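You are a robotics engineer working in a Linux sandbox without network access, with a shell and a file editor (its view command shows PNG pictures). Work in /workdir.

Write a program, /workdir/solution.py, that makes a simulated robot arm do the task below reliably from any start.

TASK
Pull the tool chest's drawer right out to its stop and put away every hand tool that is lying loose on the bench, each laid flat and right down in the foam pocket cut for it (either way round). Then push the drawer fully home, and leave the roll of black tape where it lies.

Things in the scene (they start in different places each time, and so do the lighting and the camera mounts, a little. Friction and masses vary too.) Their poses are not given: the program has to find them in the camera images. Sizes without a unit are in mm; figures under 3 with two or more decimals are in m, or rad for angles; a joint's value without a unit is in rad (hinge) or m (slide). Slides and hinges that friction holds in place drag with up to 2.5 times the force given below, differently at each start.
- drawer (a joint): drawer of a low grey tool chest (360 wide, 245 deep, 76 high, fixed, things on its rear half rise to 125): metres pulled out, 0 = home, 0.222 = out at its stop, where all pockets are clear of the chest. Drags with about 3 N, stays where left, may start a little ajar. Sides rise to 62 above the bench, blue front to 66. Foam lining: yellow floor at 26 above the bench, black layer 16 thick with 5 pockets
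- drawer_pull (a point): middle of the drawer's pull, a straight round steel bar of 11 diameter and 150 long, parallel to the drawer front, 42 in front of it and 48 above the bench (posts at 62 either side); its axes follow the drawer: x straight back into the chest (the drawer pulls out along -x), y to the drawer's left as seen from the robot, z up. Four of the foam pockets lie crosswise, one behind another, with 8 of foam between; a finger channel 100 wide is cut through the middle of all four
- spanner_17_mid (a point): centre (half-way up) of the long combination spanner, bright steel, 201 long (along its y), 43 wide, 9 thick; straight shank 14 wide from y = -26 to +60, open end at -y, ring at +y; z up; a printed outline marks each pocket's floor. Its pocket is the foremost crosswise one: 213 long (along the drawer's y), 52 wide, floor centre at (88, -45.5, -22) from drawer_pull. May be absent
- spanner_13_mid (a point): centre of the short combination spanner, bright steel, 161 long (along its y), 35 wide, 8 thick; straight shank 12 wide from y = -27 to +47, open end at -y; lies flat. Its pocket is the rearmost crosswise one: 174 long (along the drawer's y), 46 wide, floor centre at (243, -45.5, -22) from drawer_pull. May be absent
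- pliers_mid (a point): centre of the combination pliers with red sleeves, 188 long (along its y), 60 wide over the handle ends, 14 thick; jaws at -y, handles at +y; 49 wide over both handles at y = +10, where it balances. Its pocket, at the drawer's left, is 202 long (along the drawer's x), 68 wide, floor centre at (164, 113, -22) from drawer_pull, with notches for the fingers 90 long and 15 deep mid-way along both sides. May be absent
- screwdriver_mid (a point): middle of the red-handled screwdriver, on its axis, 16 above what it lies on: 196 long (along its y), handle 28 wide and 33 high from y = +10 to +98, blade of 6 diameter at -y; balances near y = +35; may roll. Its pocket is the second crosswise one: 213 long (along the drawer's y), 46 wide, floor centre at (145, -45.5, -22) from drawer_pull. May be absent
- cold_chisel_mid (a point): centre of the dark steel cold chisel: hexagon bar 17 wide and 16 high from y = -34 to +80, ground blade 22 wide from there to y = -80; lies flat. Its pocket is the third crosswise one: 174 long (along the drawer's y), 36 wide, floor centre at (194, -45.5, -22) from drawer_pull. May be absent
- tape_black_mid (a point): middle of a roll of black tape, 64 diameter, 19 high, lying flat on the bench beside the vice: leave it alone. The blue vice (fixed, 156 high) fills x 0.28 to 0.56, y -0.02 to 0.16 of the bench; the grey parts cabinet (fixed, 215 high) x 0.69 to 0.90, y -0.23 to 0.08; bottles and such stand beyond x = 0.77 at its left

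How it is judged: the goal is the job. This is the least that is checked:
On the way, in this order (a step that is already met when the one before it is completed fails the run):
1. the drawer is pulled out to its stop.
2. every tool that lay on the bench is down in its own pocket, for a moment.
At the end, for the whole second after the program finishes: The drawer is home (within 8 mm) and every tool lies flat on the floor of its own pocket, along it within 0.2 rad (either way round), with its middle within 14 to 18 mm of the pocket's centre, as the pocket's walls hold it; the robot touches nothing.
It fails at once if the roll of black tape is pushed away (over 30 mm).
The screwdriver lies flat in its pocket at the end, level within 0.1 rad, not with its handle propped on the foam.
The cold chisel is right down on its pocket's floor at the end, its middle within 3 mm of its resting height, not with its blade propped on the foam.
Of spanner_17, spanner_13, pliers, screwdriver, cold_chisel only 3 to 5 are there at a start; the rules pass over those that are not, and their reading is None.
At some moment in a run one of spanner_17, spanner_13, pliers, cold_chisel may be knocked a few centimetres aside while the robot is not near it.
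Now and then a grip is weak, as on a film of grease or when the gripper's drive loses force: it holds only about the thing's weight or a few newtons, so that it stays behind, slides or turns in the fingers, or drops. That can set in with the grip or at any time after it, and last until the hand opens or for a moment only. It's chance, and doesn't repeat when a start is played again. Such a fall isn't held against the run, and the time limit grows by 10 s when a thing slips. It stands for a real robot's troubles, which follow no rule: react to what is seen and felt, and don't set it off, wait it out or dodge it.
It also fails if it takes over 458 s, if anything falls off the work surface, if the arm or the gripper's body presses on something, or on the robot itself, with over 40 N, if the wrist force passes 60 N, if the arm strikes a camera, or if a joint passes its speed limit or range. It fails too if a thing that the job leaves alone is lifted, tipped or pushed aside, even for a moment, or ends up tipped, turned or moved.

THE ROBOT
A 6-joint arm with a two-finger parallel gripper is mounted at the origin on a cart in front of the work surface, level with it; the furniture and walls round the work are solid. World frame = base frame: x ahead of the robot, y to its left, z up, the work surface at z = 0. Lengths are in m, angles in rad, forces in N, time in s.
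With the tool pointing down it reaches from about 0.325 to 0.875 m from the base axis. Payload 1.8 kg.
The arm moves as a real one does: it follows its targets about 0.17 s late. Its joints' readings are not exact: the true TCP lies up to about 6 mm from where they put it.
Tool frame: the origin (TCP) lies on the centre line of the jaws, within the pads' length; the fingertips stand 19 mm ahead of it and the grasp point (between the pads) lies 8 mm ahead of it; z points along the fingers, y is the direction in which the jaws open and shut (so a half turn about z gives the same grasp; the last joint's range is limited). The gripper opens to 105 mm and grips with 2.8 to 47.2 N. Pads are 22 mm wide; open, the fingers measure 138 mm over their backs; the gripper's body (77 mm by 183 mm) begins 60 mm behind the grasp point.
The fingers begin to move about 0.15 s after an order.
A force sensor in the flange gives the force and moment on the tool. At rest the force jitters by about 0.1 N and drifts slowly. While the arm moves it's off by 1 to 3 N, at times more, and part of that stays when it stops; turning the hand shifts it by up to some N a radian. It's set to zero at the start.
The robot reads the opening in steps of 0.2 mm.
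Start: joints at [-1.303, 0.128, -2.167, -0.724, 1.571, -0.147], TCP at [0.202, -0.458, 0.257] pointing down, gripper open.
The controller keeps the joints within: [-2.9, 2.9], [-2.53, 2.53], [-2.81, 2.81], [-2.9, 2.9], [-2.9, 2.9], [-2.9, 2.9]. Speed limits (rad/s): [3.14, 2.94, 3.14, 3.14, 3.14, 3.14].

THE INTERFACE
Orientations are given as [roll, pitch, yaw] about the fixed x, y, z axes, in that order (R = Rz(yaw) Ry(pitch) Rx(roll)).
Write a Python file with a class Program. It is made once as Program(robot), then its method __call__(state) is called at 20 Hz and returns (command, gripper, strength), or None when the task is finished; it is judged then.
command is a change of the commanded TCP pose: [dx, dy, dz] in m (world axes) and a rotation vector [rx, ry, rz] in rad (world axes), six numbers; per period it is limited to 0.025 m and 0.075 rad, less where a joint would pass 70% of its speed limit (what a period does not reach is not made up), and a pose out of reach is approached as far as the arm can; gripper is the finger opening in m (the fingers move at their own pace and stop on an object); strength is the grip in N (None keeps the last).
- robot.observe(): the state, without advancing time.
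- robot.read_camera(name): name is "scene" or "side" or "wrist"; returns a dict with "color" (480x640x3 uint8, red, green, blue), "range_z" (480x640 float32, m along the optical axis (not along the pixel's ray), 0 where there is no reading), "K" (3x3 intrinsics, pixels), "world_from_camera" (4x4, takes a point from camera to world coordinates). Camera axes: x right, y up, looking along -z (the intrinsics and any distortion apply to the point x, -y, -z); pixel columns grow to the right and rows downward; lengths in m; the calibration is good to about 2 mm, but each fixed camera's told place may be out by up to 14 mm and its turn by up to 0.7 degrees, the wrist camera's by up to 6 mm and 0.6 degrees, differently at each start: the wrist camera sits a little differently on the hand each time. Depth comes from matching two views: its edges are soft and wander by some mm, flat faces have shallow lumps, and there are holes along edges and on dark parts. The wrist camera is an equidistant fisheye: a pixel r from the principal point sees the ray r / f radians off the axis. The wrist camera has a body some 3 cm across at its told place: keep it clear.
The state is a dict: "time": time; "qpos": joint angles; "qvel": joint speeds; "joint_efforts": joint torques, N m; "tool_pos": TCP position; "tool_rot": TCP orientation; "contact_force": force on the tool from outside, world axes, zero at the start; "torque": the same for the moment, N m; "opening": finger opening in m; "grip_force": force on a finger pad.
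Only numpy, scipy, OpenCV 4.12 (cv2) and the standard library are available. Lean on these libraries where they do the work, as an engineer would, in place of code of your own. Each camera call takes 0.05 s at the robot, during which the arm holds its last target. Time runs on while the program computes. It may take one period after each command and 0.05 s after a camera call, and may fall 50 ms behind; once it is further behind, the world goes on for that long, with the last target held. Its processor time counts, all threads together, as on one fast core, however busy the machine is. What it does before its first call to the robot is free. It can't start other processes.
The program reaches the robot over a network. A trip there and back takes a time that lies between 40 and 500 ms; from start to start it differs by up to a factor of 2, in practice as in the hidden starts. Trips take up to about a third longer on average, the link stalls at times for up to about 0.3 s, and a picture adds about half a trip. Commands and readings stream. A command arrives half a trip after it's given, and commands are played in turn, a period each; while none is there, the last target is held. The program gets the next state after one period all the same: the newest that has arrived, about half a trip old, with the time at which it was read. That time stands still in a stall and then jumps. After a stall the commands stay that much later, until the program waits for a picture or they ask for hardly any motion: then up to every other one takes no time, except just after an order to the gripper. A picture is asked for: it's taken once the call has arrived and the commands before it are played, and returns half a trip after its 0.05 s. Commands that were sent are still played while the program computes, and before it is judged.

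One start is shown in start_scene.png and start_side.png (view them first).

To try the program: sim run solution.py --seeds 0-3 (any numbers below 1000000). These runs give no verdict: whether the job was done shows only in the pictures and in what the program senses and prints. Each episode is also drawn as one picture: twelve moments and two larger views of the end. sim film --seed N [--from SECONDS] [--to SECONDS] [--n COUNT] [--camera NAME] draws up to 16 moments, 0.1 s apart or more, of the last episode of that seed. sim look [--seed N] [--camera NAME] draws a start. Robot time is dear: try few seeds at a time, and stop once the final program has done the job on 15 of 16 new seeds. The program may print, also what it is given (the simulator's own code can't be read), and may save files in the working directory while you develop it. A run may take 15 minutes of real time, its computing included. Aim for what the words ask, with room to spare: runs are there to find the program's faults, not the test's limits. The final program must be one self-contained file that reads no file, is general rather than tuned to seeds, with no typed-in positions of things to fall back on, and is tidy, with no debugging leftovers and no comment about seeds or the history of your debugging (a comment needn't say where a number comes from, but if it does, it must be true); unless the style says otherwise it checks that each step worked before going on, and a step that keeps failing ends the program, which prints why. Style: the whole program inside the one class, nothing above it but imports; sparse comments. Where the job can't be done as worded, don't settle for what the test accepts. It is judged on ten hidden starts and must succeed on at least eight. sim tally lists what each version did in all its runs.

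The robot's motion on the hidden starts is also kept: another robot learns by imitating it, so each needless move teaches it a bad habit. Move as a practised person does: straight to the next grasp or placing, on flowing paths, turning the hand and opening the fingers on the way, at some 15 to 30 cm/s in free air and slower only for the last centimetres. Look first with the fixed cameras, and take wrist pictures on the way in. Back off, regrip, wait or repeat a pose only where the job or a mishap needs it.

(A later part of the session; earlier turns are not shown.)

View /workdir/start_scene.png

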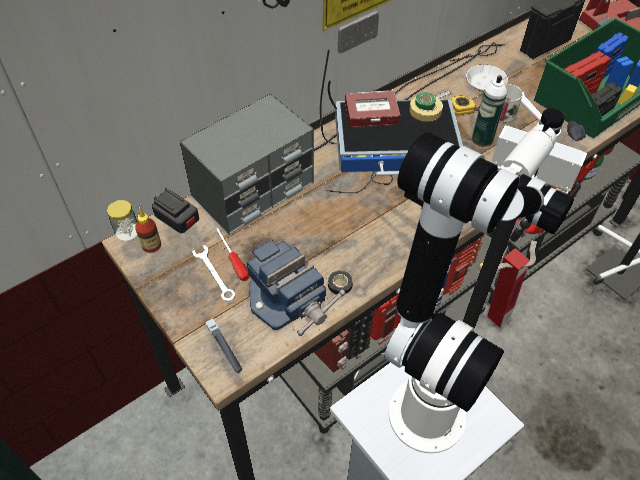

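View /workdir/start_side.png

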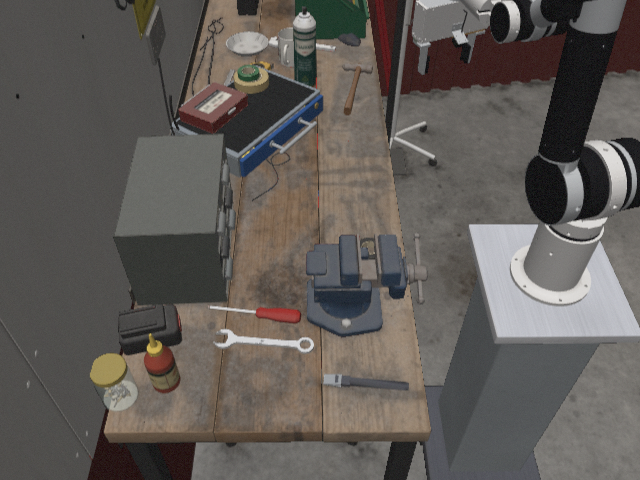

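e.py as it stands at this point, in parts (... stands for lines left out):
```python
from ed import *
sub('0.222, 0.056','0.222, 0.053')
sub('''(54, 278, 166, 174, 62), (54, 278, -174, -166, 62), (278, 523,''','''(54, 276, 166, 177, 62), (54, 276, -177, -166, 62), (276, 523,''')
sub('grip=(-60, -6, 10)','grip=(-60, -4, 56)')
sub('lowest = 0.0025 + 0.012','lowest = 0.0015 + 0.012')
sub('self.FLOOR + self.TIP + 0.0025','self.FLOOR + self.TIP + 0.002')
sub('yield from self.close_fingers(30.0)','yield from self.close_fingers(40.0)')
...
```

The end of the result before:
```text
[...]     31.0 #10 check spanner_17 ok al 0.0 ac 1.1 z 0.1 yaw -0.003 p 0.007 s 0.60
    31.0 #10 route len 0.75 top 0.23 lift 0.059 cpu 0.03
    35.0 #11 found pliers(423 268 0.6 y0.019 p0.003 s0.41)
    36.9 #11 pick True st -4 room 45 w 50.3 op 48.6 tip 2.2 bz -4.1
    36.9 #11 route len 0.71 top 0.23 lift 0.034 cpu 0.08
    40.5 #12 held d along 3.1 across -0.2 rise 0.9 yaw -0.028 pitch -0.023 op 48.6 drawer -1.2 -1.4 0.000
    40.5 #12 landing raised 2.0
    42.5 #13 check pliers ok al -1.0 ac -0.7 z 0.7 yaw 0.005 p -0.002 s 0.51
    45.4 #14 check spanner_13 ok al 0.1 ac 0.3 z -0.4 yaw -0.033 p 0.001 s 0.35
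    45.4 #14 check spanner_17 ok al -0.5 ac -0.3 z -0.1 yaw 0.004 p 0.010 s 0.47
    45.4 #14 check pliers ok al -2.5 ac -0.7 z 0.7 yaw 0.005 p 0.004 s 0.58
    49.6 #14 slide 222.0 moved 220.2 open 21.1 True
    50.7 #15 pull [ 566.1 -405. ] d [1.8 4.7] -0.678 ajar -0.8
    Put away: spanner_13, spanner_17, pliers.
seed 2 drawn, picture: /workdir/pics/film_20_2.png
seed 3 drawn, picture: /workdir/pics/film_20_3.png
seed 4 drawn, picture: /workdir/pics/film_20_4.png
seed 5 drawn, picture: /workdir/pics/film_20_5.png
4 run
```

```bash
cd /workdir; python3 rv.py 20171_481 t 13.9 16.8 | awk 'NR%2'; python3 rv.py 20171_481 5 7 9 14 15 18; cp m1.png m2.png; python3 rv.py 20171_369 11 14 6; sim film --seed 3 --from 13.8 --to 17 --n 12 --camera side
```

View /workdir/m2.png

View /workdir/m1.png

```text
13.93 [602.1  91.7  17.4] [599.9  90.3  17.5] F [-1.7  0.5 -0.6] op 68.7/0.0 g 0.0/40
14.03 [602.1  91.7  17.4] [600.3  90.   17.5] F [-2.4  0.7 -0.8] op 57.7/0.0 g 39.9/40
14.12 [602.1  91.7  20.4] [600.5  89.9  17.6] F [-2.2  0.8 -1.1] op 57.7/0.0 g 39.9/40
14.22 [602.1  91.7  26.2] [600.6  89.8  17.7] F [-2.   0.4 -1.1] op 57.7/0.0 g 39.9/40
14.32 [602.1  91.7  38.6] [600.8  89.8  17.8] F [-2.3  0.6 -1.4] op 57.7/0.0 g 39.9/40
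14.43 [602.1  91.7  58.8] [600.8  89.8  17.8] F [-1.9  0.7 -1.4] op 57.7/0.0 g 39.9/40
14.53 [602.1  91.7  85.8] [600.8  89.8  17.8] F [-1.8  0.7 -1.8] op 57.7/0.0 g 39.9/40
14.62 [602.1  91.7 113.6] [600.8  89.8  20.2] F [-1.9 -0.  -4. ] op 57.7/0.0 g 39.9/40
14.72 [602.1  91.7 141.4] [602.3  89.8  31.2] F [-1.8  0.1 -3.7] op 57.7/0.0 g 39.9/40
14.82 [602.1  91.7 169.2] [603.4  89.8  49.9] F [-2.   0.2 -3.6] op 57.7/0.0 g 39.9/40
14.93 [602.1  91.7 196.8] [604.   89.9  74.2] F [-2.4 -0.3 -3.9] op 57.7/0.0 g 39.9/40
15.03 [602.1  91.7 218.9] [603.7  89.8 101.4] F [-2.1 -0.7 -3.7] op 57.7/0.0 g 39.9/40
15.12 [601.7  89.  234. ] [600.8  89.8 124.9] F [-1.4  0.4 -3.2] op 57.7/0.0 g 39.9/40
15.22 [600.   79.2 245.5] [600.   89.8 152. ] F [-2.4  0.1 -3.1] op 57.7/0.0 g 39.9/40
15.32 [597.   61.1 253.8] [600.5  89.8 182. ] F [-1.9  0.1 -3. ] op 57.7/0.0 g 39.9/40
15.43 [593.   36.9 258.1] [600.8  89.8 207. ] F [-1.4  0.7 -2.3] op 57.7/0.0 g 39.9/40
15.53 [588.7  11.4 259.2] [600.3  87.9 225.5] F [-1.1  0.8 -2.6] op 57.7/0.0 g 39.9/40
15.62 [584.5 -13.4 258.4] [598.7  80.7 238.2] F [-0.7  1.4 -2.5] op 57.7/0.0 g 39.9/40
15.72 [580.5 -37.7 256.2] [596.   70.7 247.6] F [-7.7 21.3 -1.6] op 57.9/0.0 g 42.0/40
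15.82 [576.5 -61.4 252.6] [595.4  53.  257.5] F [-9.4 26.   1.4] op 60.1/0.0 g 44.0/40
15.93 [572.7 -84.6 247.7] [592.9  29.8 262.2] F [-13.1  27.6   4.4] op 65.3/0.0 g 50.3/40
16.02 [ 568.8 -107.5  241.5] [588.1   7.4 261.8] F [-21.8  29.9   7.9] op 71.6/0.0 g 60.4/40
16.12 [ 565.1 -130.2  234.1] [582.4 -21.9 258.8] F [-2.5 -1.1 -3.4] op 73.6/0.0 g 31.9/40
16.23 [ 561.3 -152.7  225.5] [579.6 -50.6 257.7] F [-11.7   3.3  10.5] op 63.5/0.0 g 38.8/40
16.32 [ 557.5 -175.3  215.6] [575.8 -75.6 255.9] F [-1.9  1.1 -1.6] op 60.9/0.0 g 32.7/40
16.42 [ 553.7 -198.   204.5] [572.7 -97.5 253.4] F [-3.4 -0.7  0.7] op 27.1/0.0 g 0.0/40
16.52 [ 550.3 -218.3  194.5] [ 568.7 -122.5  246.4] F [-1.5 -0.3 -0.6] op 3.0/0.0 g 0.0/40
16.62 [ 548.9 -227.2  190.2] [ 565.  -145.3  238. ] F [-1.5  0.9  0.5] op 0.4/0.0 g 0.0/40
16.73 [ 548.9 -227.2  190.2] [ 561.4 -168.   228.6] F [-0.9 -0.1  0.4] op 0.4/20.0 g 0.0/40
picture: /workdir/pics/part_0_3.png
```

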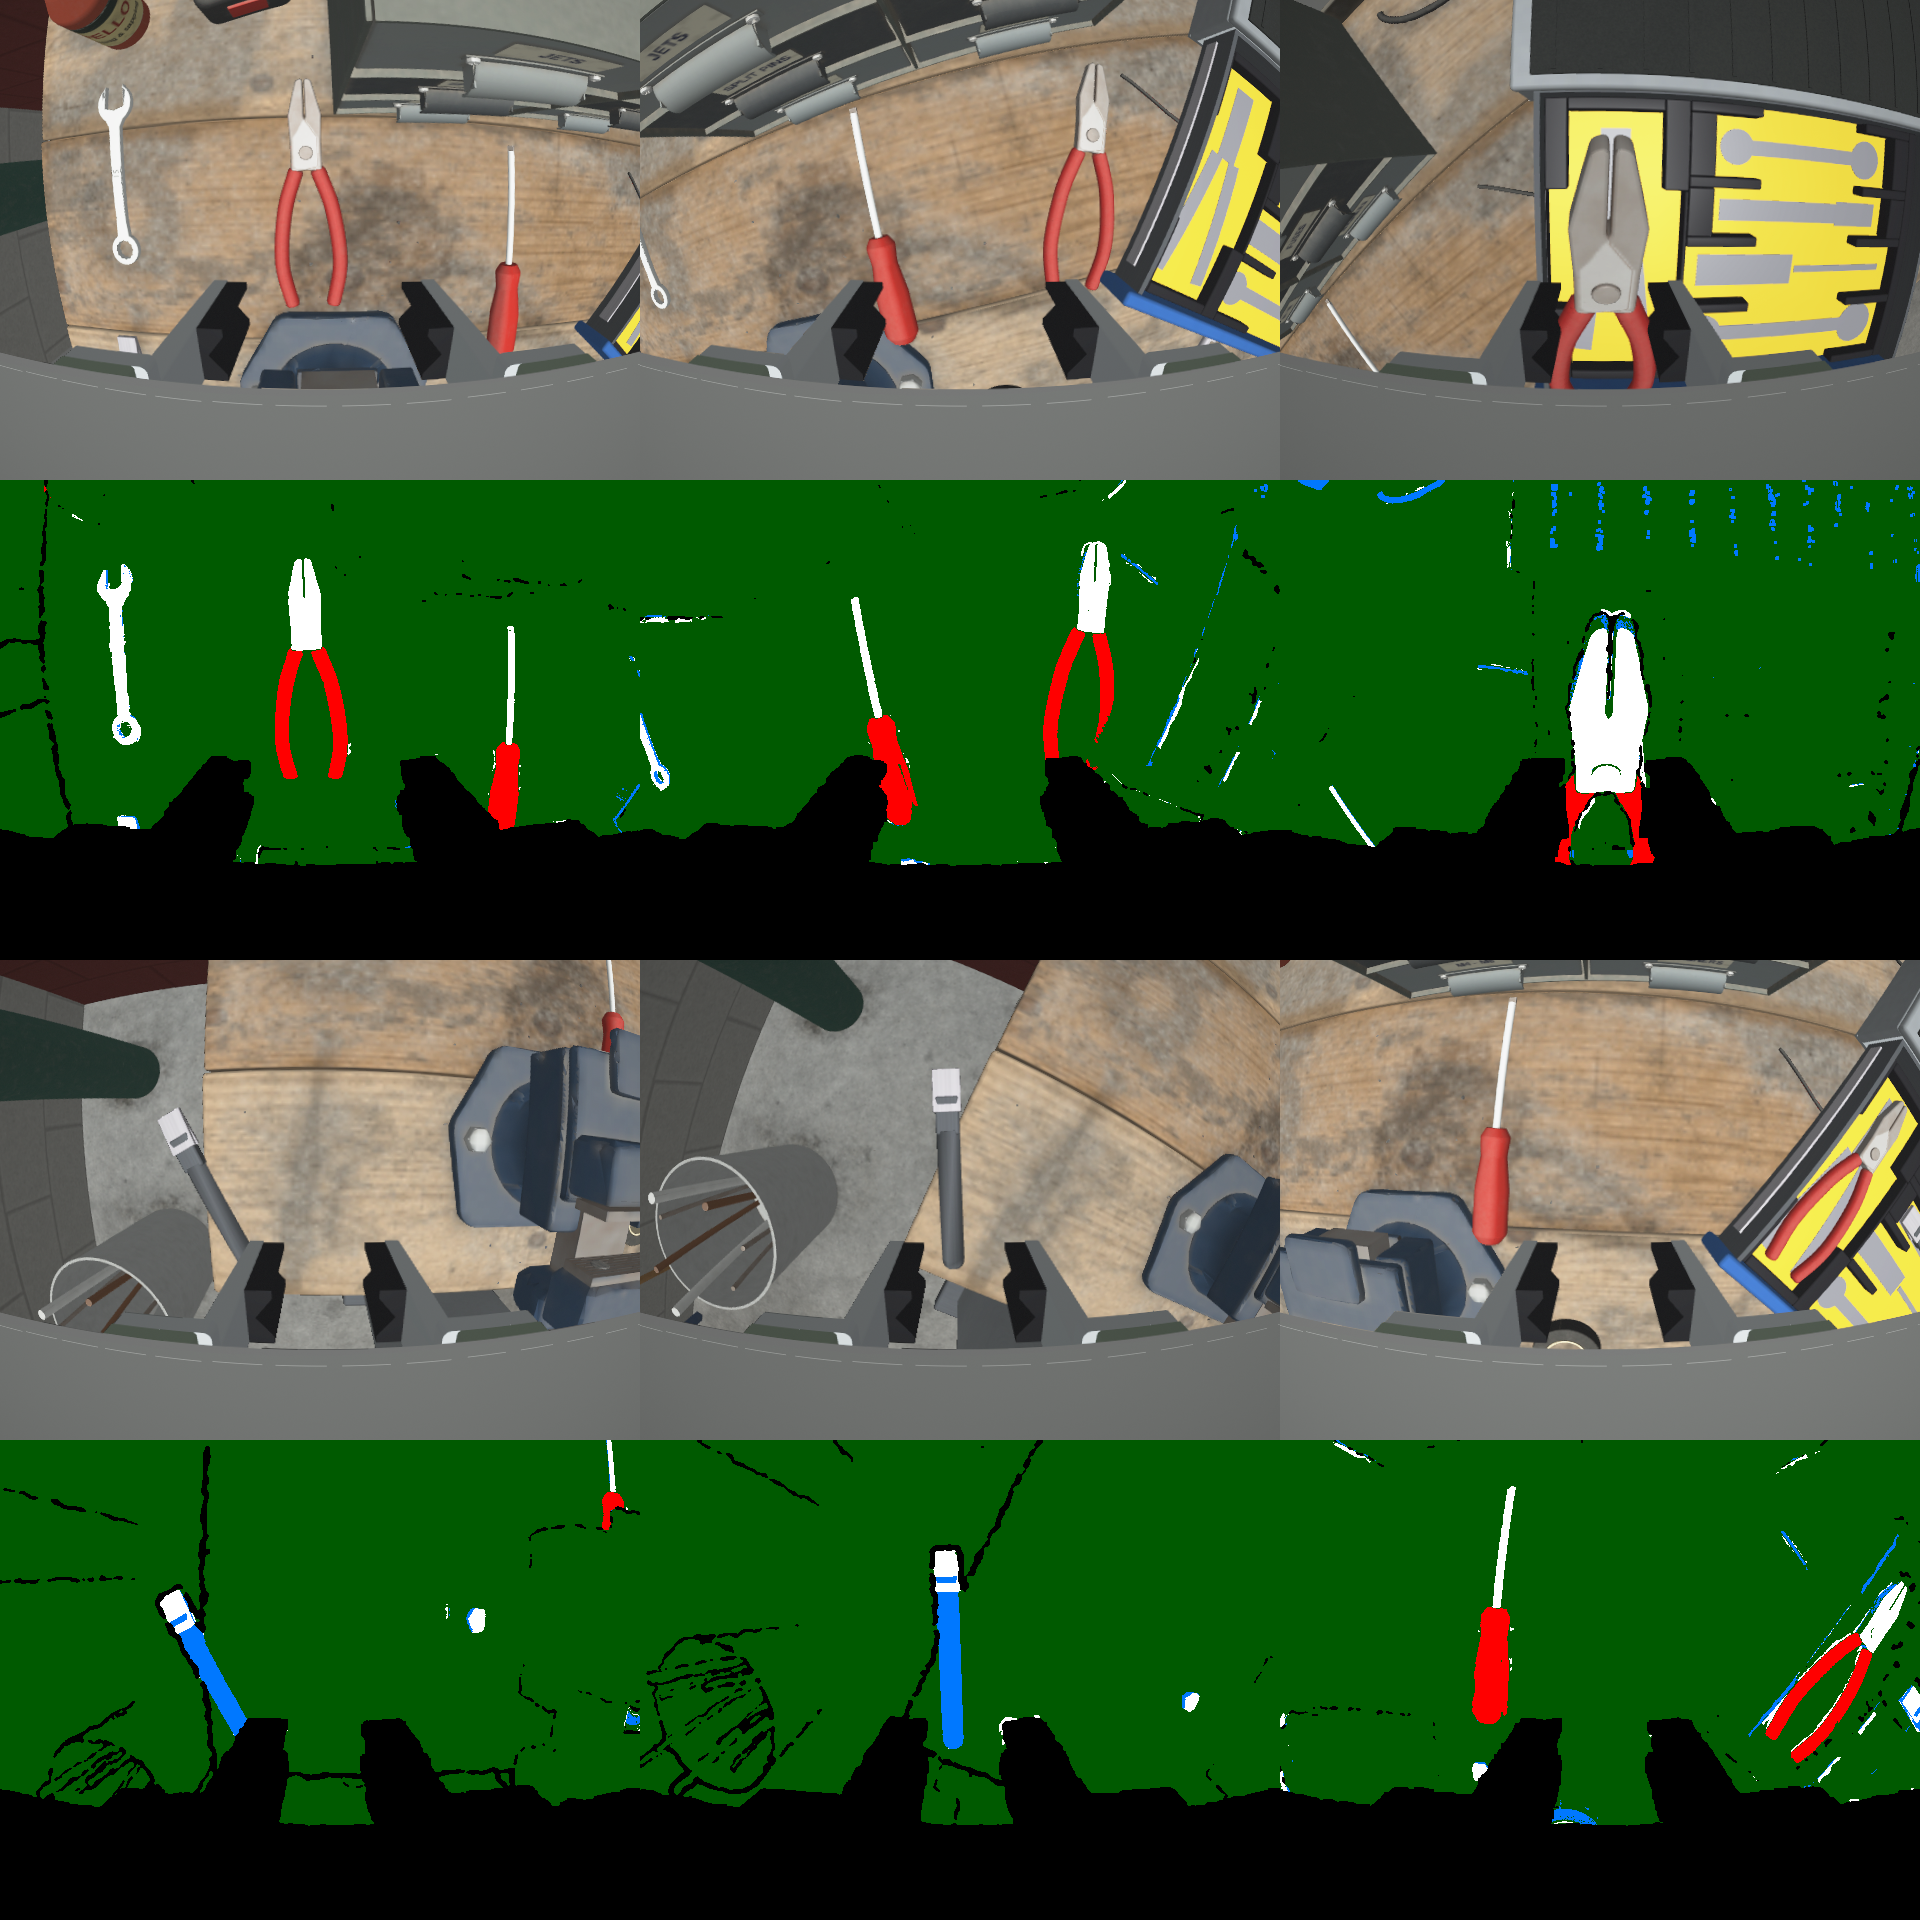

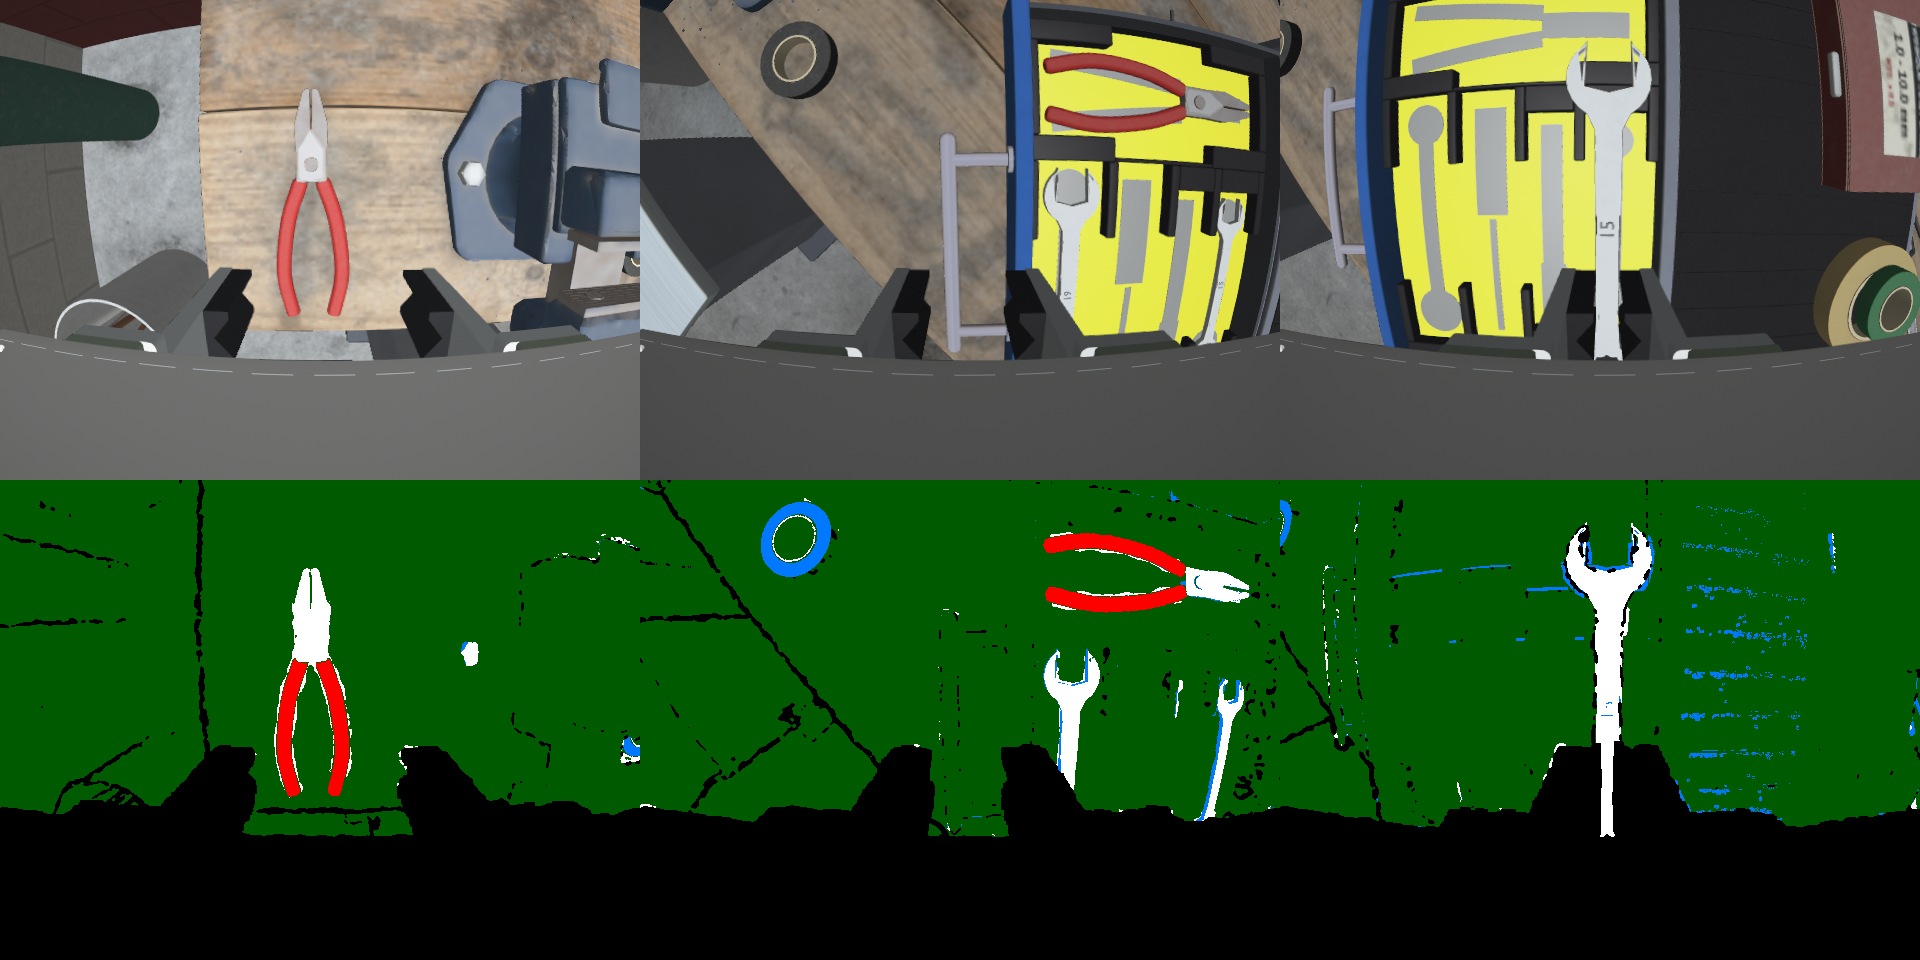

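```bash
cd /workdir; cat > e.py <<'E'
from ed import *
sub('grip: from, best, to.','\n    # grip: the balanced station, the stretch that is fit for placing, the stretch that can be held at all.')
sub('ahead of it. \n','ahead of it.\n')
sub('grip=(-48, 0, 38)','grip=(0, -36, 36, -88, 84)')
sub('grip=(-36, 0, 28)','grip=(0, -36, 30, -70, 68)')
sub('grip=(-64, -4, 24)','grip=(-4, -36, 25, -68, 66)')
sub('grip=(-60, -4, 56)','grip=(-3, -7, 1, -66, 60)')
sub('grip=(-74, -28, -20)','grip=(-28, -36, -17, -82, 40)')
sub('], colours','],colours',0) if False else None
sub('''(280, 320, -20, 160, 140), (699, 900, -230, 77, 215),
                 (690, 699, -190, 40, 175), (765, 900, 77, 300, 170)]''','''(280, 320, -20, 160, 140),
                 (701, 900, -60, 74, 215), (706, 900, -230, -60, 215), (690, 701, -40, 35, 175),
                 (697, 706, -185, -122, 175), (765, 900, 74, 300, 170)]''')
sub('''99.8) - 0.075''','''99.8) - 0.079''',2)
meth('approach','''
    def approach(self, kind):
        """Brings the hand over the tool and returns it as the wrist camera sees it, if it is there."""
        expected = self.loose[kind]
        grasp = self.plan_grasp(expected, self.obstacles())
        hover = grasp.pos - 0.02 * self.heading(grasp.yaw)
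        hover[2] = self.HOVER + max(expected.pos[2], 0)
        yield from self.travel(self.viewpoint(hover, grasp.yaw, grasp.opening), grasp.yaw, grasp.opening)
        view = self.look()
        self.locate_pockets(view)
        # From afar the two spanners can be taken for each other.
        alike = [k for k in self.TOOLS if k[:7] == kind[:7] and k not in self.stowed]
        found = self.find_tools([view], alike, expected.pos)
        tool = found.get(kind) or next((t for t in found.values() if self.coincide(t, expected)), None)
        if not tool:
            yield from self.search(kind, view)
            return None
        del self.loose[kind]
        if tool.kind in self.loose:
            self.loose[kind] = self.loose[tool.kind]
            self.loose[kind].kind = kind
        self.loose[tool.kind] = tool
        close = np.linalg.norm(tool.pos - expected.pos) < 0.05 and abs(np.sin(tool.yaw - grasp.yaw)) < 0.3
        return tool if close else None
''')
meth('search','''
    def search(self, kind, view):
        """Finds a tool that is not where it was: in the last picture, with the fixed cameras, then from on high."""
        wanted = [k for k in self.TOOLS if k not in self.stowed]
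        found = self.find_tools([view], wanted)
        if kind not in found:
            found = self.find_tools([self.look("side"), self.look("scene")], wanted)
        spots = [self.loose[kind].pos, (0.52, 0.05), self.drawer.pos + 0.1 * self.heading(self.drawer.yaw), (0.45, 0.22)]
        while kind not in found and spots:
            x, y = spots.pop(0)[:2]
            yaw = np.arctan2(y, x)
            yield from self.travel(self.viewpoint(np.array([x, y, 0.3]), yaw, 0.105), yaw, 0.105)
            found = self.find_tools([self.look()], wanted)
        if kind in found:
            self.loose[kind] = found[kind]
        elif self.loose.pop(kind).view.wrist or len(self.loose) + len(self.stowed) < 3:
            raise self.Failure(f"the {kind} is nowhere to be seen")
        else:
            print(f"What looked like the {kind} from afar is not there.")
''')
meth('pick','''
    def pick(self, tool):
        points = np.vstack([self.obstacles(), self.clutter(tool.view, tool)])
        grasp = self.plan_grasp(tool, points)
        if grasp.room < 0.001:
            raise self.Failure(f"there is no room to grasp the {tool.kind}")
        self.opening = grasp.opening
        above = np.array([*grasp.pos[:2], self.here()[2] - 0.03])
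        if abs(grasp.yaw - self.yaw) > 0.5:
            yield from self.travel(self.viewpoint(above, grasp.yaw, grasp.opening), grasp.yaw, grasp.opening)
        if not (yield from self.descend([above, grasp.pos], grasp.yaw, speed=0.2 if grasp.room > 0.009 else 0.12)):
            return False
        yield from self.close_fingers(40.0)
        if not 0.5 * grasp.width < self.state["opening"] < grasp.width + 0.009:
            yield from self.open_fingers(grasp.opening)
            return False
        tool.held = self.relative(tool, self.here(), self.yaw)
        shift = None if grasp.fit else self.plan_shift(tool, points)
        if shift is not None:
            # Hemmed in, it could only be held off balance: it is slid into the open and taken afresh.
            start, lift = self.here(), 0.006 * self.UP
            yield from self.move([start + lift, start + lift + shift, start + shift], self.yaw, speed=0.12)
            yield from self.open_fingers(grasp.opening)
            tool.pos = tool.pos + shift
            return False
        tool.held.sag = 0.0 if grasp.fit else 0.08
        return True
''')
sub('self.HOVER + 0.01]), yaw, load','self.HOVER + 0.01 + tool.held.sag / 2]), yaw, load')
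sub('''        return Record(along=along, across=across, rise=tool.pos[2] - pos[2], yaw=tool.yaw - yaw, pitch=tool.pitch)''',
'''        return Record(along=along, across=across, rise=tool.pos[2] - pos[2], yaw=tool.yaw - yaw,
                      pitch=tool.pitch, sag=0.0)''')
meth('hand_parts','''
    def hand_parts(self, opening):
        """Fingers, body, rear bracket and camera as upright prisms about the TCP: x from, x to, y from, y to, bottom."""
        inner, outer = opening / 2, opening / 2 + self.FINGER
        return np.array([(-0.012, 0.012, inner, outer, -self.TIP), (-0.012, 0.012, -outer, -inner, -self.TIP),
                         (-0.022, 0.022, -0.092, 0.092, 0.058), (-0.056, 0.0, -0.024, 0.024, 0.052),
                         (0.053, 0.083, -0.015, 0.015, 0.119)])

    def load_parts(self, tool):
        model, held, parts = self.models[tool.kind], tool.held, []
        for piece in np.array_split(model.outline[abs(model.outline[:, 0]) <= model.length / 2], 5):
            ends, half = piece[[0, -1], 0], piece[:, 1].max()
            x0, x1 = sorted(held.along + ends * np.cos(held.yaw) * np.cos(held.pitch))
            parts.append((x0, x1, -half, half, held.rise + min(ends * np.sin(held.pitch)) - held.sag))
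        return np.array(parts)

    def viewpoint(self, pos, yaw, opening):
        """The nearest place within reach, at or above pos, where the hand is in the clear."""
        reach = np.hypot(*pos[:2])
        pos, points = np.array([*pos[:2] * np.clip(reach, 0.34, 0.8) / reach, pos[2]]), self.obstacles()
        while self.room(pos, yaw, self.hand_parts(opening), points) < 0.02:
            pos[2] += 0.01
        return pos
''')
sub('low, best, high = model.grip','best, fit_from, fit_to, low, high = model.grip')
sub('np.arange(-0.07, 0.07, 0.0035)','0.004 * np.arange(-25, 26)')
sub('''            lowest = 0.0015''','''            fit = fit_from - 1e-6 < station < fit_to + 1e-6
            lowest = 0.0015''')
sub('''                cost = (abs(station - best) + 0.02 * abs(yaw - self.yaw) + 2 * (0.018 - spare) + 6 * (tip - lowest)
                        + 0.03 * (abs(station) > 0.036))''','''                cost = (abs(station - best) + 0.06 * (not fit) + 0.02 * abs(yaw - self.yaw)
                        + 2 * (0.018 - spare) + 6 * (tip - lowest))''')
sub('cost=cost, room=0.0))','fit=fit, cost=cost))')
sub('''12 * max(0.011 - body, 0) + (grasp.room < 0.002)''','''12 * max(0.011 - body, 0) + (body < 0.004) / 4
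            cost += grasp.room < 0.001''')
sub('''    def plan_placing(''','''    def plan_shift(self, tool, points):
        """The shortest slide over the bench after which the held tool can be grasped at its balance."""
        hand, load = self.hand_parts(self.state["opening"] + 0.012), self.load_parts(tool)
        regrasp = self.here() + (tool.held.along + self.models[tool.kind].grip[0] * np.cos(tool.held.yaw)) * self.heading(self.yaw)
        for length, angle in product((0.02, 0.035, 0.05, 0.07, 0.1), np.arange(16) * np.pi / 8):
            shift = length * self.heading(angle)
            x, y, z = tool.pos + shift
            way = [self.here() + shift * part for part in np.linspace(0.01 / length, 1, int(length / 0.008))]
            if (z < 0.004 and x > 0.4 and y < 0.3 and self.room(regrasp + shift, self.yaw, hand, points) > 0.012
                    and all(min(self.room(p, self.yaw, hand, points) - 0.003, self.room(p, self.yaw, load, points)) > 0.001
                            for p in way)):
                return shift
        return None

    def plan_placing(''')
meth('plan_route','''
    def plan_route(self, goal, yaw, opening, load):
        """The shortest smooth way that keeps the hand and its load clear of the furniture, and its straight lift."""
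        start, points = self.here(), self.obstacles()
        bodies = [(self.hand_parts(opening), points)]
        if load:
            # A load may droop, so it never passes over the cabinet.
            bodies.append((self.load_parts(load), points + np.outer(points[:, 2] > 0.2, self.UP)))
        over_drawer = (abs(self.in_drawer(start[:2]) - (0.14, 0.0)) < 0.19).all()
        least = max((0.105 if over_drawer else 0.055) - start[2], 0.015 * (start[2] < 0.12))
        at_goal = [self.room(goal, yaw, *body) for body in bodies]

        def clear(path, lift):
            # Near its ends a way may be as tight as they are.
            at_start = [self.room(start + lift * self.UP, self.yaw, *body) for body in bodies]
            for pose, (i, body) in product(path[int(lift / 0.002) + 3::5], enumerate(bodies)):
                gone, left = np.linalg.norm(pose[:2] - [start[:2], goal[:2]], axis=1)
                if self.room(pose[:3], pose[3], *body) < min(0.022, at_start[i] + 0.15 * gone, at_goal[i] + 0.15 * left) - 0.002:
                    return False
            return True

        middle, far_side = (start[:2] + goal[:2]) / 2, max(start[1], goal[1])
        vias = [middle - (back, 0.0) for back in (0.0, 0.04, 0.09)]
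        if min(start[1], goal[1]) < 0.0 and far_side > 0.03:
            # A load is carried through the gap between the vice and the cabinet.
            vias = [(x, min(far_side - 0.01, 0.08)) for x in (0.6, 0.57, 0.54)] + ([] if load else vias[:1])
        yield_order = []
        for rise, via, height in product((0.05, 0.09, 0.13, 0.17, 0.21, 0.27), vias, (0.0, 0.19, 0.22, 0.26, 0.3)):
            rise *= least > 0 or rise > 0.05
            first = start + (least + rise) * self.UP
            level = (first[2] + goal[2]) / 2
            if height == 0 or height > level:
                corners = [first, np.array([*via, max(height, level)]), goal]
                length = np.linalg.norm(np.diff([start] + corners, axis=0), axis=1).sum()
                yield_order += [(length, corners, least), (length + 0.04, corners, least + max(rise - 0.04, 0))]
        for (_, corners, lift), turning in product(sorted(yield_order, key=lambda r: r[0]), ((0, 1), (0, 0.45), (0.25, 1))):
            path = self.curve(corners, yaw, lift, turning)
            if clear(path, lift):
                return path, lift
        raise self.Failure("there is no free way for the hand")
'''.replace('yield_order','routes'))
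sub('def descend(self, corners, yaw, creep=0.015, load=False):','def descend(self, corners, yaw, creep=0.015, speed=0.2, load=False):')
sub('self.follow(path, 0.2, creep_end','self.follow(path, speed, creep_end')
sub('''rim, halo = (self.sample(view, labels, self.posed(p, pos, yaw, pitch), self.UNSEEN, 0) for p in (model.rim, model.halo))''',
'''rim, halo = (self.sample(view, labels, self.posed(p, pos, yaw, pitch), self.UNSEEN, 0) for p in (model.rim, model.moat))''')
sub('halo=some(waist, ~solid & (outside < 3.5), 600))','halo=some(waist, ~solid & (outside < 3.5), 600),\n                      moat=some(waist, (outside > 2) & (outside < 6), 400))')
sub('''        yield from self.travel(self.drawer.pos + self.HOVER * self.UP, self.bar_yaw(), 0.034)''',
'''        above = self.drawer.pos + [*self.turn([0.04, -0.02], self.drawer.yaw), self.HOVER + 0.01]
        yield from self.travel(above, self.bar_yaw(), 0.034)''')
sub('self.check_pocket(view, self.stowed.pop(kind))','self.check_pocket(view, self.stowed.pop(kind), slack=1.5)')
sub('def check_pocket(self, view, tool):','def check_pocket(self, view, tool, slack=1.0):')
sub('good = seen.score > 0.3 and self.in_pocket(seen)','good = seen.score > 0.3 and self.in_pocket(seen, slack)')
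sub('def in_pocket(self, tool):','def in_pocket(self, tool, slack=1.0):')
sub('< rise and abs(tool.pitch) < tilt','< rise * slack and abs(tool.pitch) < tilt * slack')
sub('[bar + 0.05 * self.UP, bar]','[bar + 0.06 * self.UP, bar]')
E
python3 e.py; sed -i 's/def search(s, k):/def search(s, k, v):/; s/super().search(k)/super().search(k, v)/; s/def check_pocket(s, v, t):/def check_pocket(s, v, t, **k):/; s/super().check_pocket(v, t)/super().check_pocket(v, t, **k)/' wrap.txt; cat >> wrap.txt <<'E'
    def plan_shift(s, *a):
        r = super().plan_shift(*a); s.P('SHIFT', r); return r
E
cat > t2.py <<'E'
from rv import *
import time,solution
from types import SimpleNamespace as R
p,v,D=prog('runs/20171_481',5);rng=np.random.default_rng(0)
for slot in ((.59,-.088),(.638,.098),(.64,.175),(.657,.263),(.42,.272)):
  for kind in p.TOOLS:
    out=[]
    for k in range(4):
        t=R(kind=kind,pos=np.array([*(slot+rng.uniform(-.011,.011,2)),0]),yaw=rng.uniform(-.13,.13),pitch=0.)
        p.bench_z=0;p.pos=p.pocket('cold_chisel')[0]+[0,0,.021];p.yaw=p.bar_yaw()
        g=p.plan_grasp(t,p.obstacles());h=g.pos-.02*p.heading(g.yaw);h[2]=.16;h=p.viewpoint(h,g.yaw,g.opening)
        t0=time.process_time();pa,la=p.plan_route(h,g.yaw,g.opening,None);t1=time.process_time()
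        p.pos,p.yaw=g.pos,g.yaw;t.held=p.relative(t,g.pos,g.yaw);p.state['opening']=g.width
        if not g.fit: out.append('shift %s'%(p.plan_shift(t,p.obstacles()),));continue
        goal,yaw=p.plan_placing(t);goal[2]=.17
        try: pb,lb=p.plan_route(goal,yaw,g.width,t)
        except p.Failure: out.append('FAIL %s %.2f'%(t.pos,t.yaw));continue
        out.append('[%.0f r%.0f|%.2f %.2f|%.2f l%.2f x%.2f %.2fs]'%(-t.held.along*1000,g.room*1000,pa[:,2].max(),t1-t0,pb[:,2].max(),lb,pb[abs(pb[:,1]-.03).argmin(),0],time.process_time()-t1))
    print(slot,kind[-6:],*out)
E
OMP_NUM_THREADS=1 OPENBLAS_NUM_THREADS=1 python3 t2.py
```

```text
(0.59, -0.088) ner_17 [-0 r24|0.16 0.01|0.17 l0.03 x0.59 0.02s] [-0 r28|0.16 0.01|0.17 l0.03 x0.58 0.02s] [-0 r27|0.16 0.01|0.17 l0.03 x0.59 0.02s] [-0 r22|0.16 0.01|0.17 l0.03 x0.60 0.02s]
(0.59, -0.088) ner_13 [-0 r21|0.16 0.01|0.17 l0.03 x0.60 0.02s] [-0 r34|0.16 0.01|0.17 l0.03 x0.58 0.02s] [-0 r27|0.16 0.01|0.17 l0.03 x0.59 0.02s] [-0 r33|0.16 0.01|0.17 l0.03 x0.58 0.02s]
(0.59, -0.088) chisel [-4 r33|0.16 0.01|0.17 l0.03 x0.59 0.02s] [-4 r23|0.16 0.01|0.17 l0.03 x0.60 0.02s] [-4 r27|0.16 0.01|0.17 l0.03 x0.59 0.02s] [-4 r29|0.16 0.01|0.17 l0.03 x0.59 0.02s]
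(0.59, -0.088) pliers [-3 r27|0.16 0.01|0.17 l0.03 x0.59 0.02s] [-3 r30|0.16 0.01|0.17 l0.03 x0.58 0.02s] [-3 r29|0.16 0.01|0.17 l0.03 x0.59 0.07s] [-3 r24|0.16 0.01|0.17 l0.03 x0.60 0.09s]
(0.59, -0.088) driver [-20 r13|0.16 0.01|0.17 l0.03 x0.56 0.02s] [-28 r18|0.16 0.01|0.17 l0.03 x0.56 0.02s] [-28 r17|0.16 0.01|0.17 l0.03 x0.56 0.02s] [-28 r20|0.16 0.01|0.17 l0.03 x0.57 0.02s]
(0.638, 0.098) ner_17 [-28 r12|0.16 0.01|0.19 l0.03 x0.58 0.11s] [-32 r12|0.16 0.01|0.19 l0.03 x0.58 0.08s] [-0 r16|0.16 0.01|0.19 l0.03 x0.58 0.08s] [-0 r20|0.16 0.01|0.19 l0.03 x0.58 0.09s]
(0.638, 0.098) ner_13 [-0 r19|0.16 0.01|0.19 l0.03 x0.59 0.10s] [-0 r20|0.16 0.01|0.22 l0.03 x0.57 0.39s] [-0 r12|0.16 0.01|0.19 l0.03 x0.60 0.06s] [-0 r14|0.16 0.01|0.19 l0.03 x0.59 0.10s]
(0.638, 0.098) chisel [-4 r18|0.16 0.01|0.19 l0.03 x0.59 0.11s] [-36 r7|0.16 0.01|0.19 l0.03 x0.59 0.12s] [-16 r11|0.16 0.01|0.19 l0.03 x0.59 0.11s] [-4 r15|0.16 0.01|0.19 l0.03 x0.56 0.25s]
(0.638, 0.098) pliers [-3 r26|0.16 0.01|0.21 l0.12 x0.57 0.33s] shift [0.0141 0.0141 0.    ] FAIL [0.6446 0.1073 0.    ] -0.06 [-3 r15|0.16 0.01|0.21 l0.12 x0.55 0.35s]
(0.638, 0.098) driver [-24 r14|0.16 0.01|0.19 l0.03 x0.58 0.06s] [-24 r11|0.16 0.01|0.19 l0.03 x0.58 0.07s] [-28 r16|0.16 0.01|0.22 l0.03 x0.58 0.12s] [-24 r13|0.16 0.01|0.19 l0.03 x0.58 0.07s]
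(0.64, 0.175) ner_17 [-0 r33|0.16 0.01|0.25 l0.03 x0.58 0.27s] [-0 r40|0.16 0.01|0.18 l0.03 x0.58 0.14s] [-0 r32|0.16 0.01|0.18 l0.03 x0.58 0.19s] [-0 r44|0.16 0.01|0.18 l0.03 x0.58 0.19s]
(0.64, 0.175) ner_13 [-0 r35|0.16 0.01|0.21 l0.03 x0.60 0.15s] [-0 r41|0.16 0.01|0.21 l0.03 x0.60 0.14s] [-0 r28|0.16 0.01|0.21 l0.03 x0.60 0.13s] [-0 r39|0.16 0.01|0.21 l0.03 x0.60 0.11s]
(0.64, 0.175) chisel [-4 r47|0.16 0.01|0.21 l0.03 x0.59 0.13s] [-4 r29|0.16 0.01|0.21 l0.03 x0.59 0.11s] [-4 r50|0.16 0.01|0.21 l0.03 x0.59 0.11s] [-4 r35|0.16 0.01|0.21 l0.03 x0.59 0.11s]
(0.64, 0.175) pliers [-3 r24|0.16 0.01|0.21 l0.03 x0.55 0.36s] [-3 r50|0.16 0.01|0.21 l0.03 x0.55 0.25s] [-3 r41|0.16 0.01|0.21 l0.03 x0.57 0.26s] [-3 r38|0.16 0.01|0.21 l0.03 x0.57 0.22s]
(0.64, 0.175) driver [-28 r50|0.16 0.01|0.21 l0.03 x0.58 0.13s] [-28 r50|0.16 0.01|0.21 l0.03 x0.58 0.15s] [-28 r50|0.16 0.01|0.21 l0.03 x0.58 0.15s] [-28 r50|0.16 0.01|0.21 l0.03 x0.58 0.17s]
(0.657, 0.263) ner_17 [-0 r16|0.16 0.01|0.20 l0.03 x0.58 0.10s] [-0 r20|0.16 0.01|0.21 l0.03 x0.58 0.20s] [-0 r27|0.16 0.01|0.21 l0.03 x0.56 0.18s] [-0 r23|0.16 0.01|0.21 l0.03 x0.58 0.18s]
(0.657, 0.263) ner_13 [-0 r24|0.16 0.01|0.20 l0.03 x0.60 0.06s] [-0 r23|0.16 0.01|0.21 l0.03 x0.60 0.06s] [-0 r14|0.16 0.01|0.20 l0.03 x0.60 0.07s] [-0 r31|0.16 0.01|0.20 l0.03 x0.60 0.10s]
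(0.657, 0.263) chisel [-4 r26|0.16 0.01|0.20 l0.03 x0.59 0.09s] [-4 r38|0.16 0.01|0.20 l0.03 x0.59 0.09s] [-4 r35|0.16 0.01|0.20 l0.03 x0.59 0.11s] [-4 r24|0.16 0.01|0.20 l0.03 x0.59 0.10s]
(0.657, 0.263) pliers [-3 r19|0.16 0.01|0.20 l0.03 x0.56 0.43s] [-3 r21|0.16 0.01|0.20 l0.03 x0.58 0.29s] [-3 r36|0.16 0.02|0.20 l0.03 x0.58 0.12s] [-3 r24|0.16 0.01|0.20 l0.03 x0.58 0.13s]
(0.657, 0.263) driver [-28 r48|0.16 0.01|0.20 l0.03 x0.56 0.07s] [-28 r50|0.16 0.03|0.20 l0.03 x0.56 0.07s] [-28 r50|0.16 0.03|0.20 l0.03 x0.56 0.08s] [-28 r45|0.16 0.01|0.20 l0.03 x0.56 0.07s]
(0.42, 0.272) ner_17 [-0 r50|0.26 0.20|0.23 l0.03 x0.51 0.11s] [-0 r50|0.26 0.17|0.23 l0.03 x0.51 0.11s] [-0 r50|0.20 0.18|0.23 l0.03 x0.51 0.13s] [-0 r46|0.26 0.19|0.23 l0.03 x0.51 0.17s]
(0.42, 0.272) ner_13 [-0 r50|0.20 0.21|0.23 l0.03 x0.53 0.18s] [-0 r50|0.20 0.21|0.23 l0.03 x0.53 0.17s] [-0 r50|0.26 0.25|0.23 l0.03 x0.53 0.18s] [-0 r50|0.20 0.23|0.23 l0.03 x0.53 0.16s]
(0.42, 0.272) chisel [-4 r47|0.26 0.16|0.23 l0.03 x0.54 0.18s] [-4 r45|0.26 0.18|0.23 l0.03 x0.52 0.11s] [-4 r50|0.26 0.22|0.23 l0.03 x0.52 0.12s] [-4 r50|0.26 0.17|0.23 l0.03 x0.52 0.11s]
(0.42, 0.272) pliers [-3 r45|0.23 0.24|0.23 l0.03 x0.53 0.20s] [-3 r48|0.23 0.23|0.23 l0.03 x0.54 0.21s] [-3 r47|0.23 0.25|0.23 l0.03 x0.54 0.21s] [-3 r43|0.23 0.25|0.23 l0.03 x0.53 0.20s]
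(0.42, 0.272) driver [-28 r40|0.26 0.14|0.23 l0.03 x0.51 0.17s] [-28 r44|0.26 0.16|0.23 l0.03 x0.51 0.21s] [-28 r48|0.26 0.15|0.23 l0.03 x0.51 0.18s] [-28 r49|0.26 0.16|0.23 l0.03 x0.51 0.18s]
```

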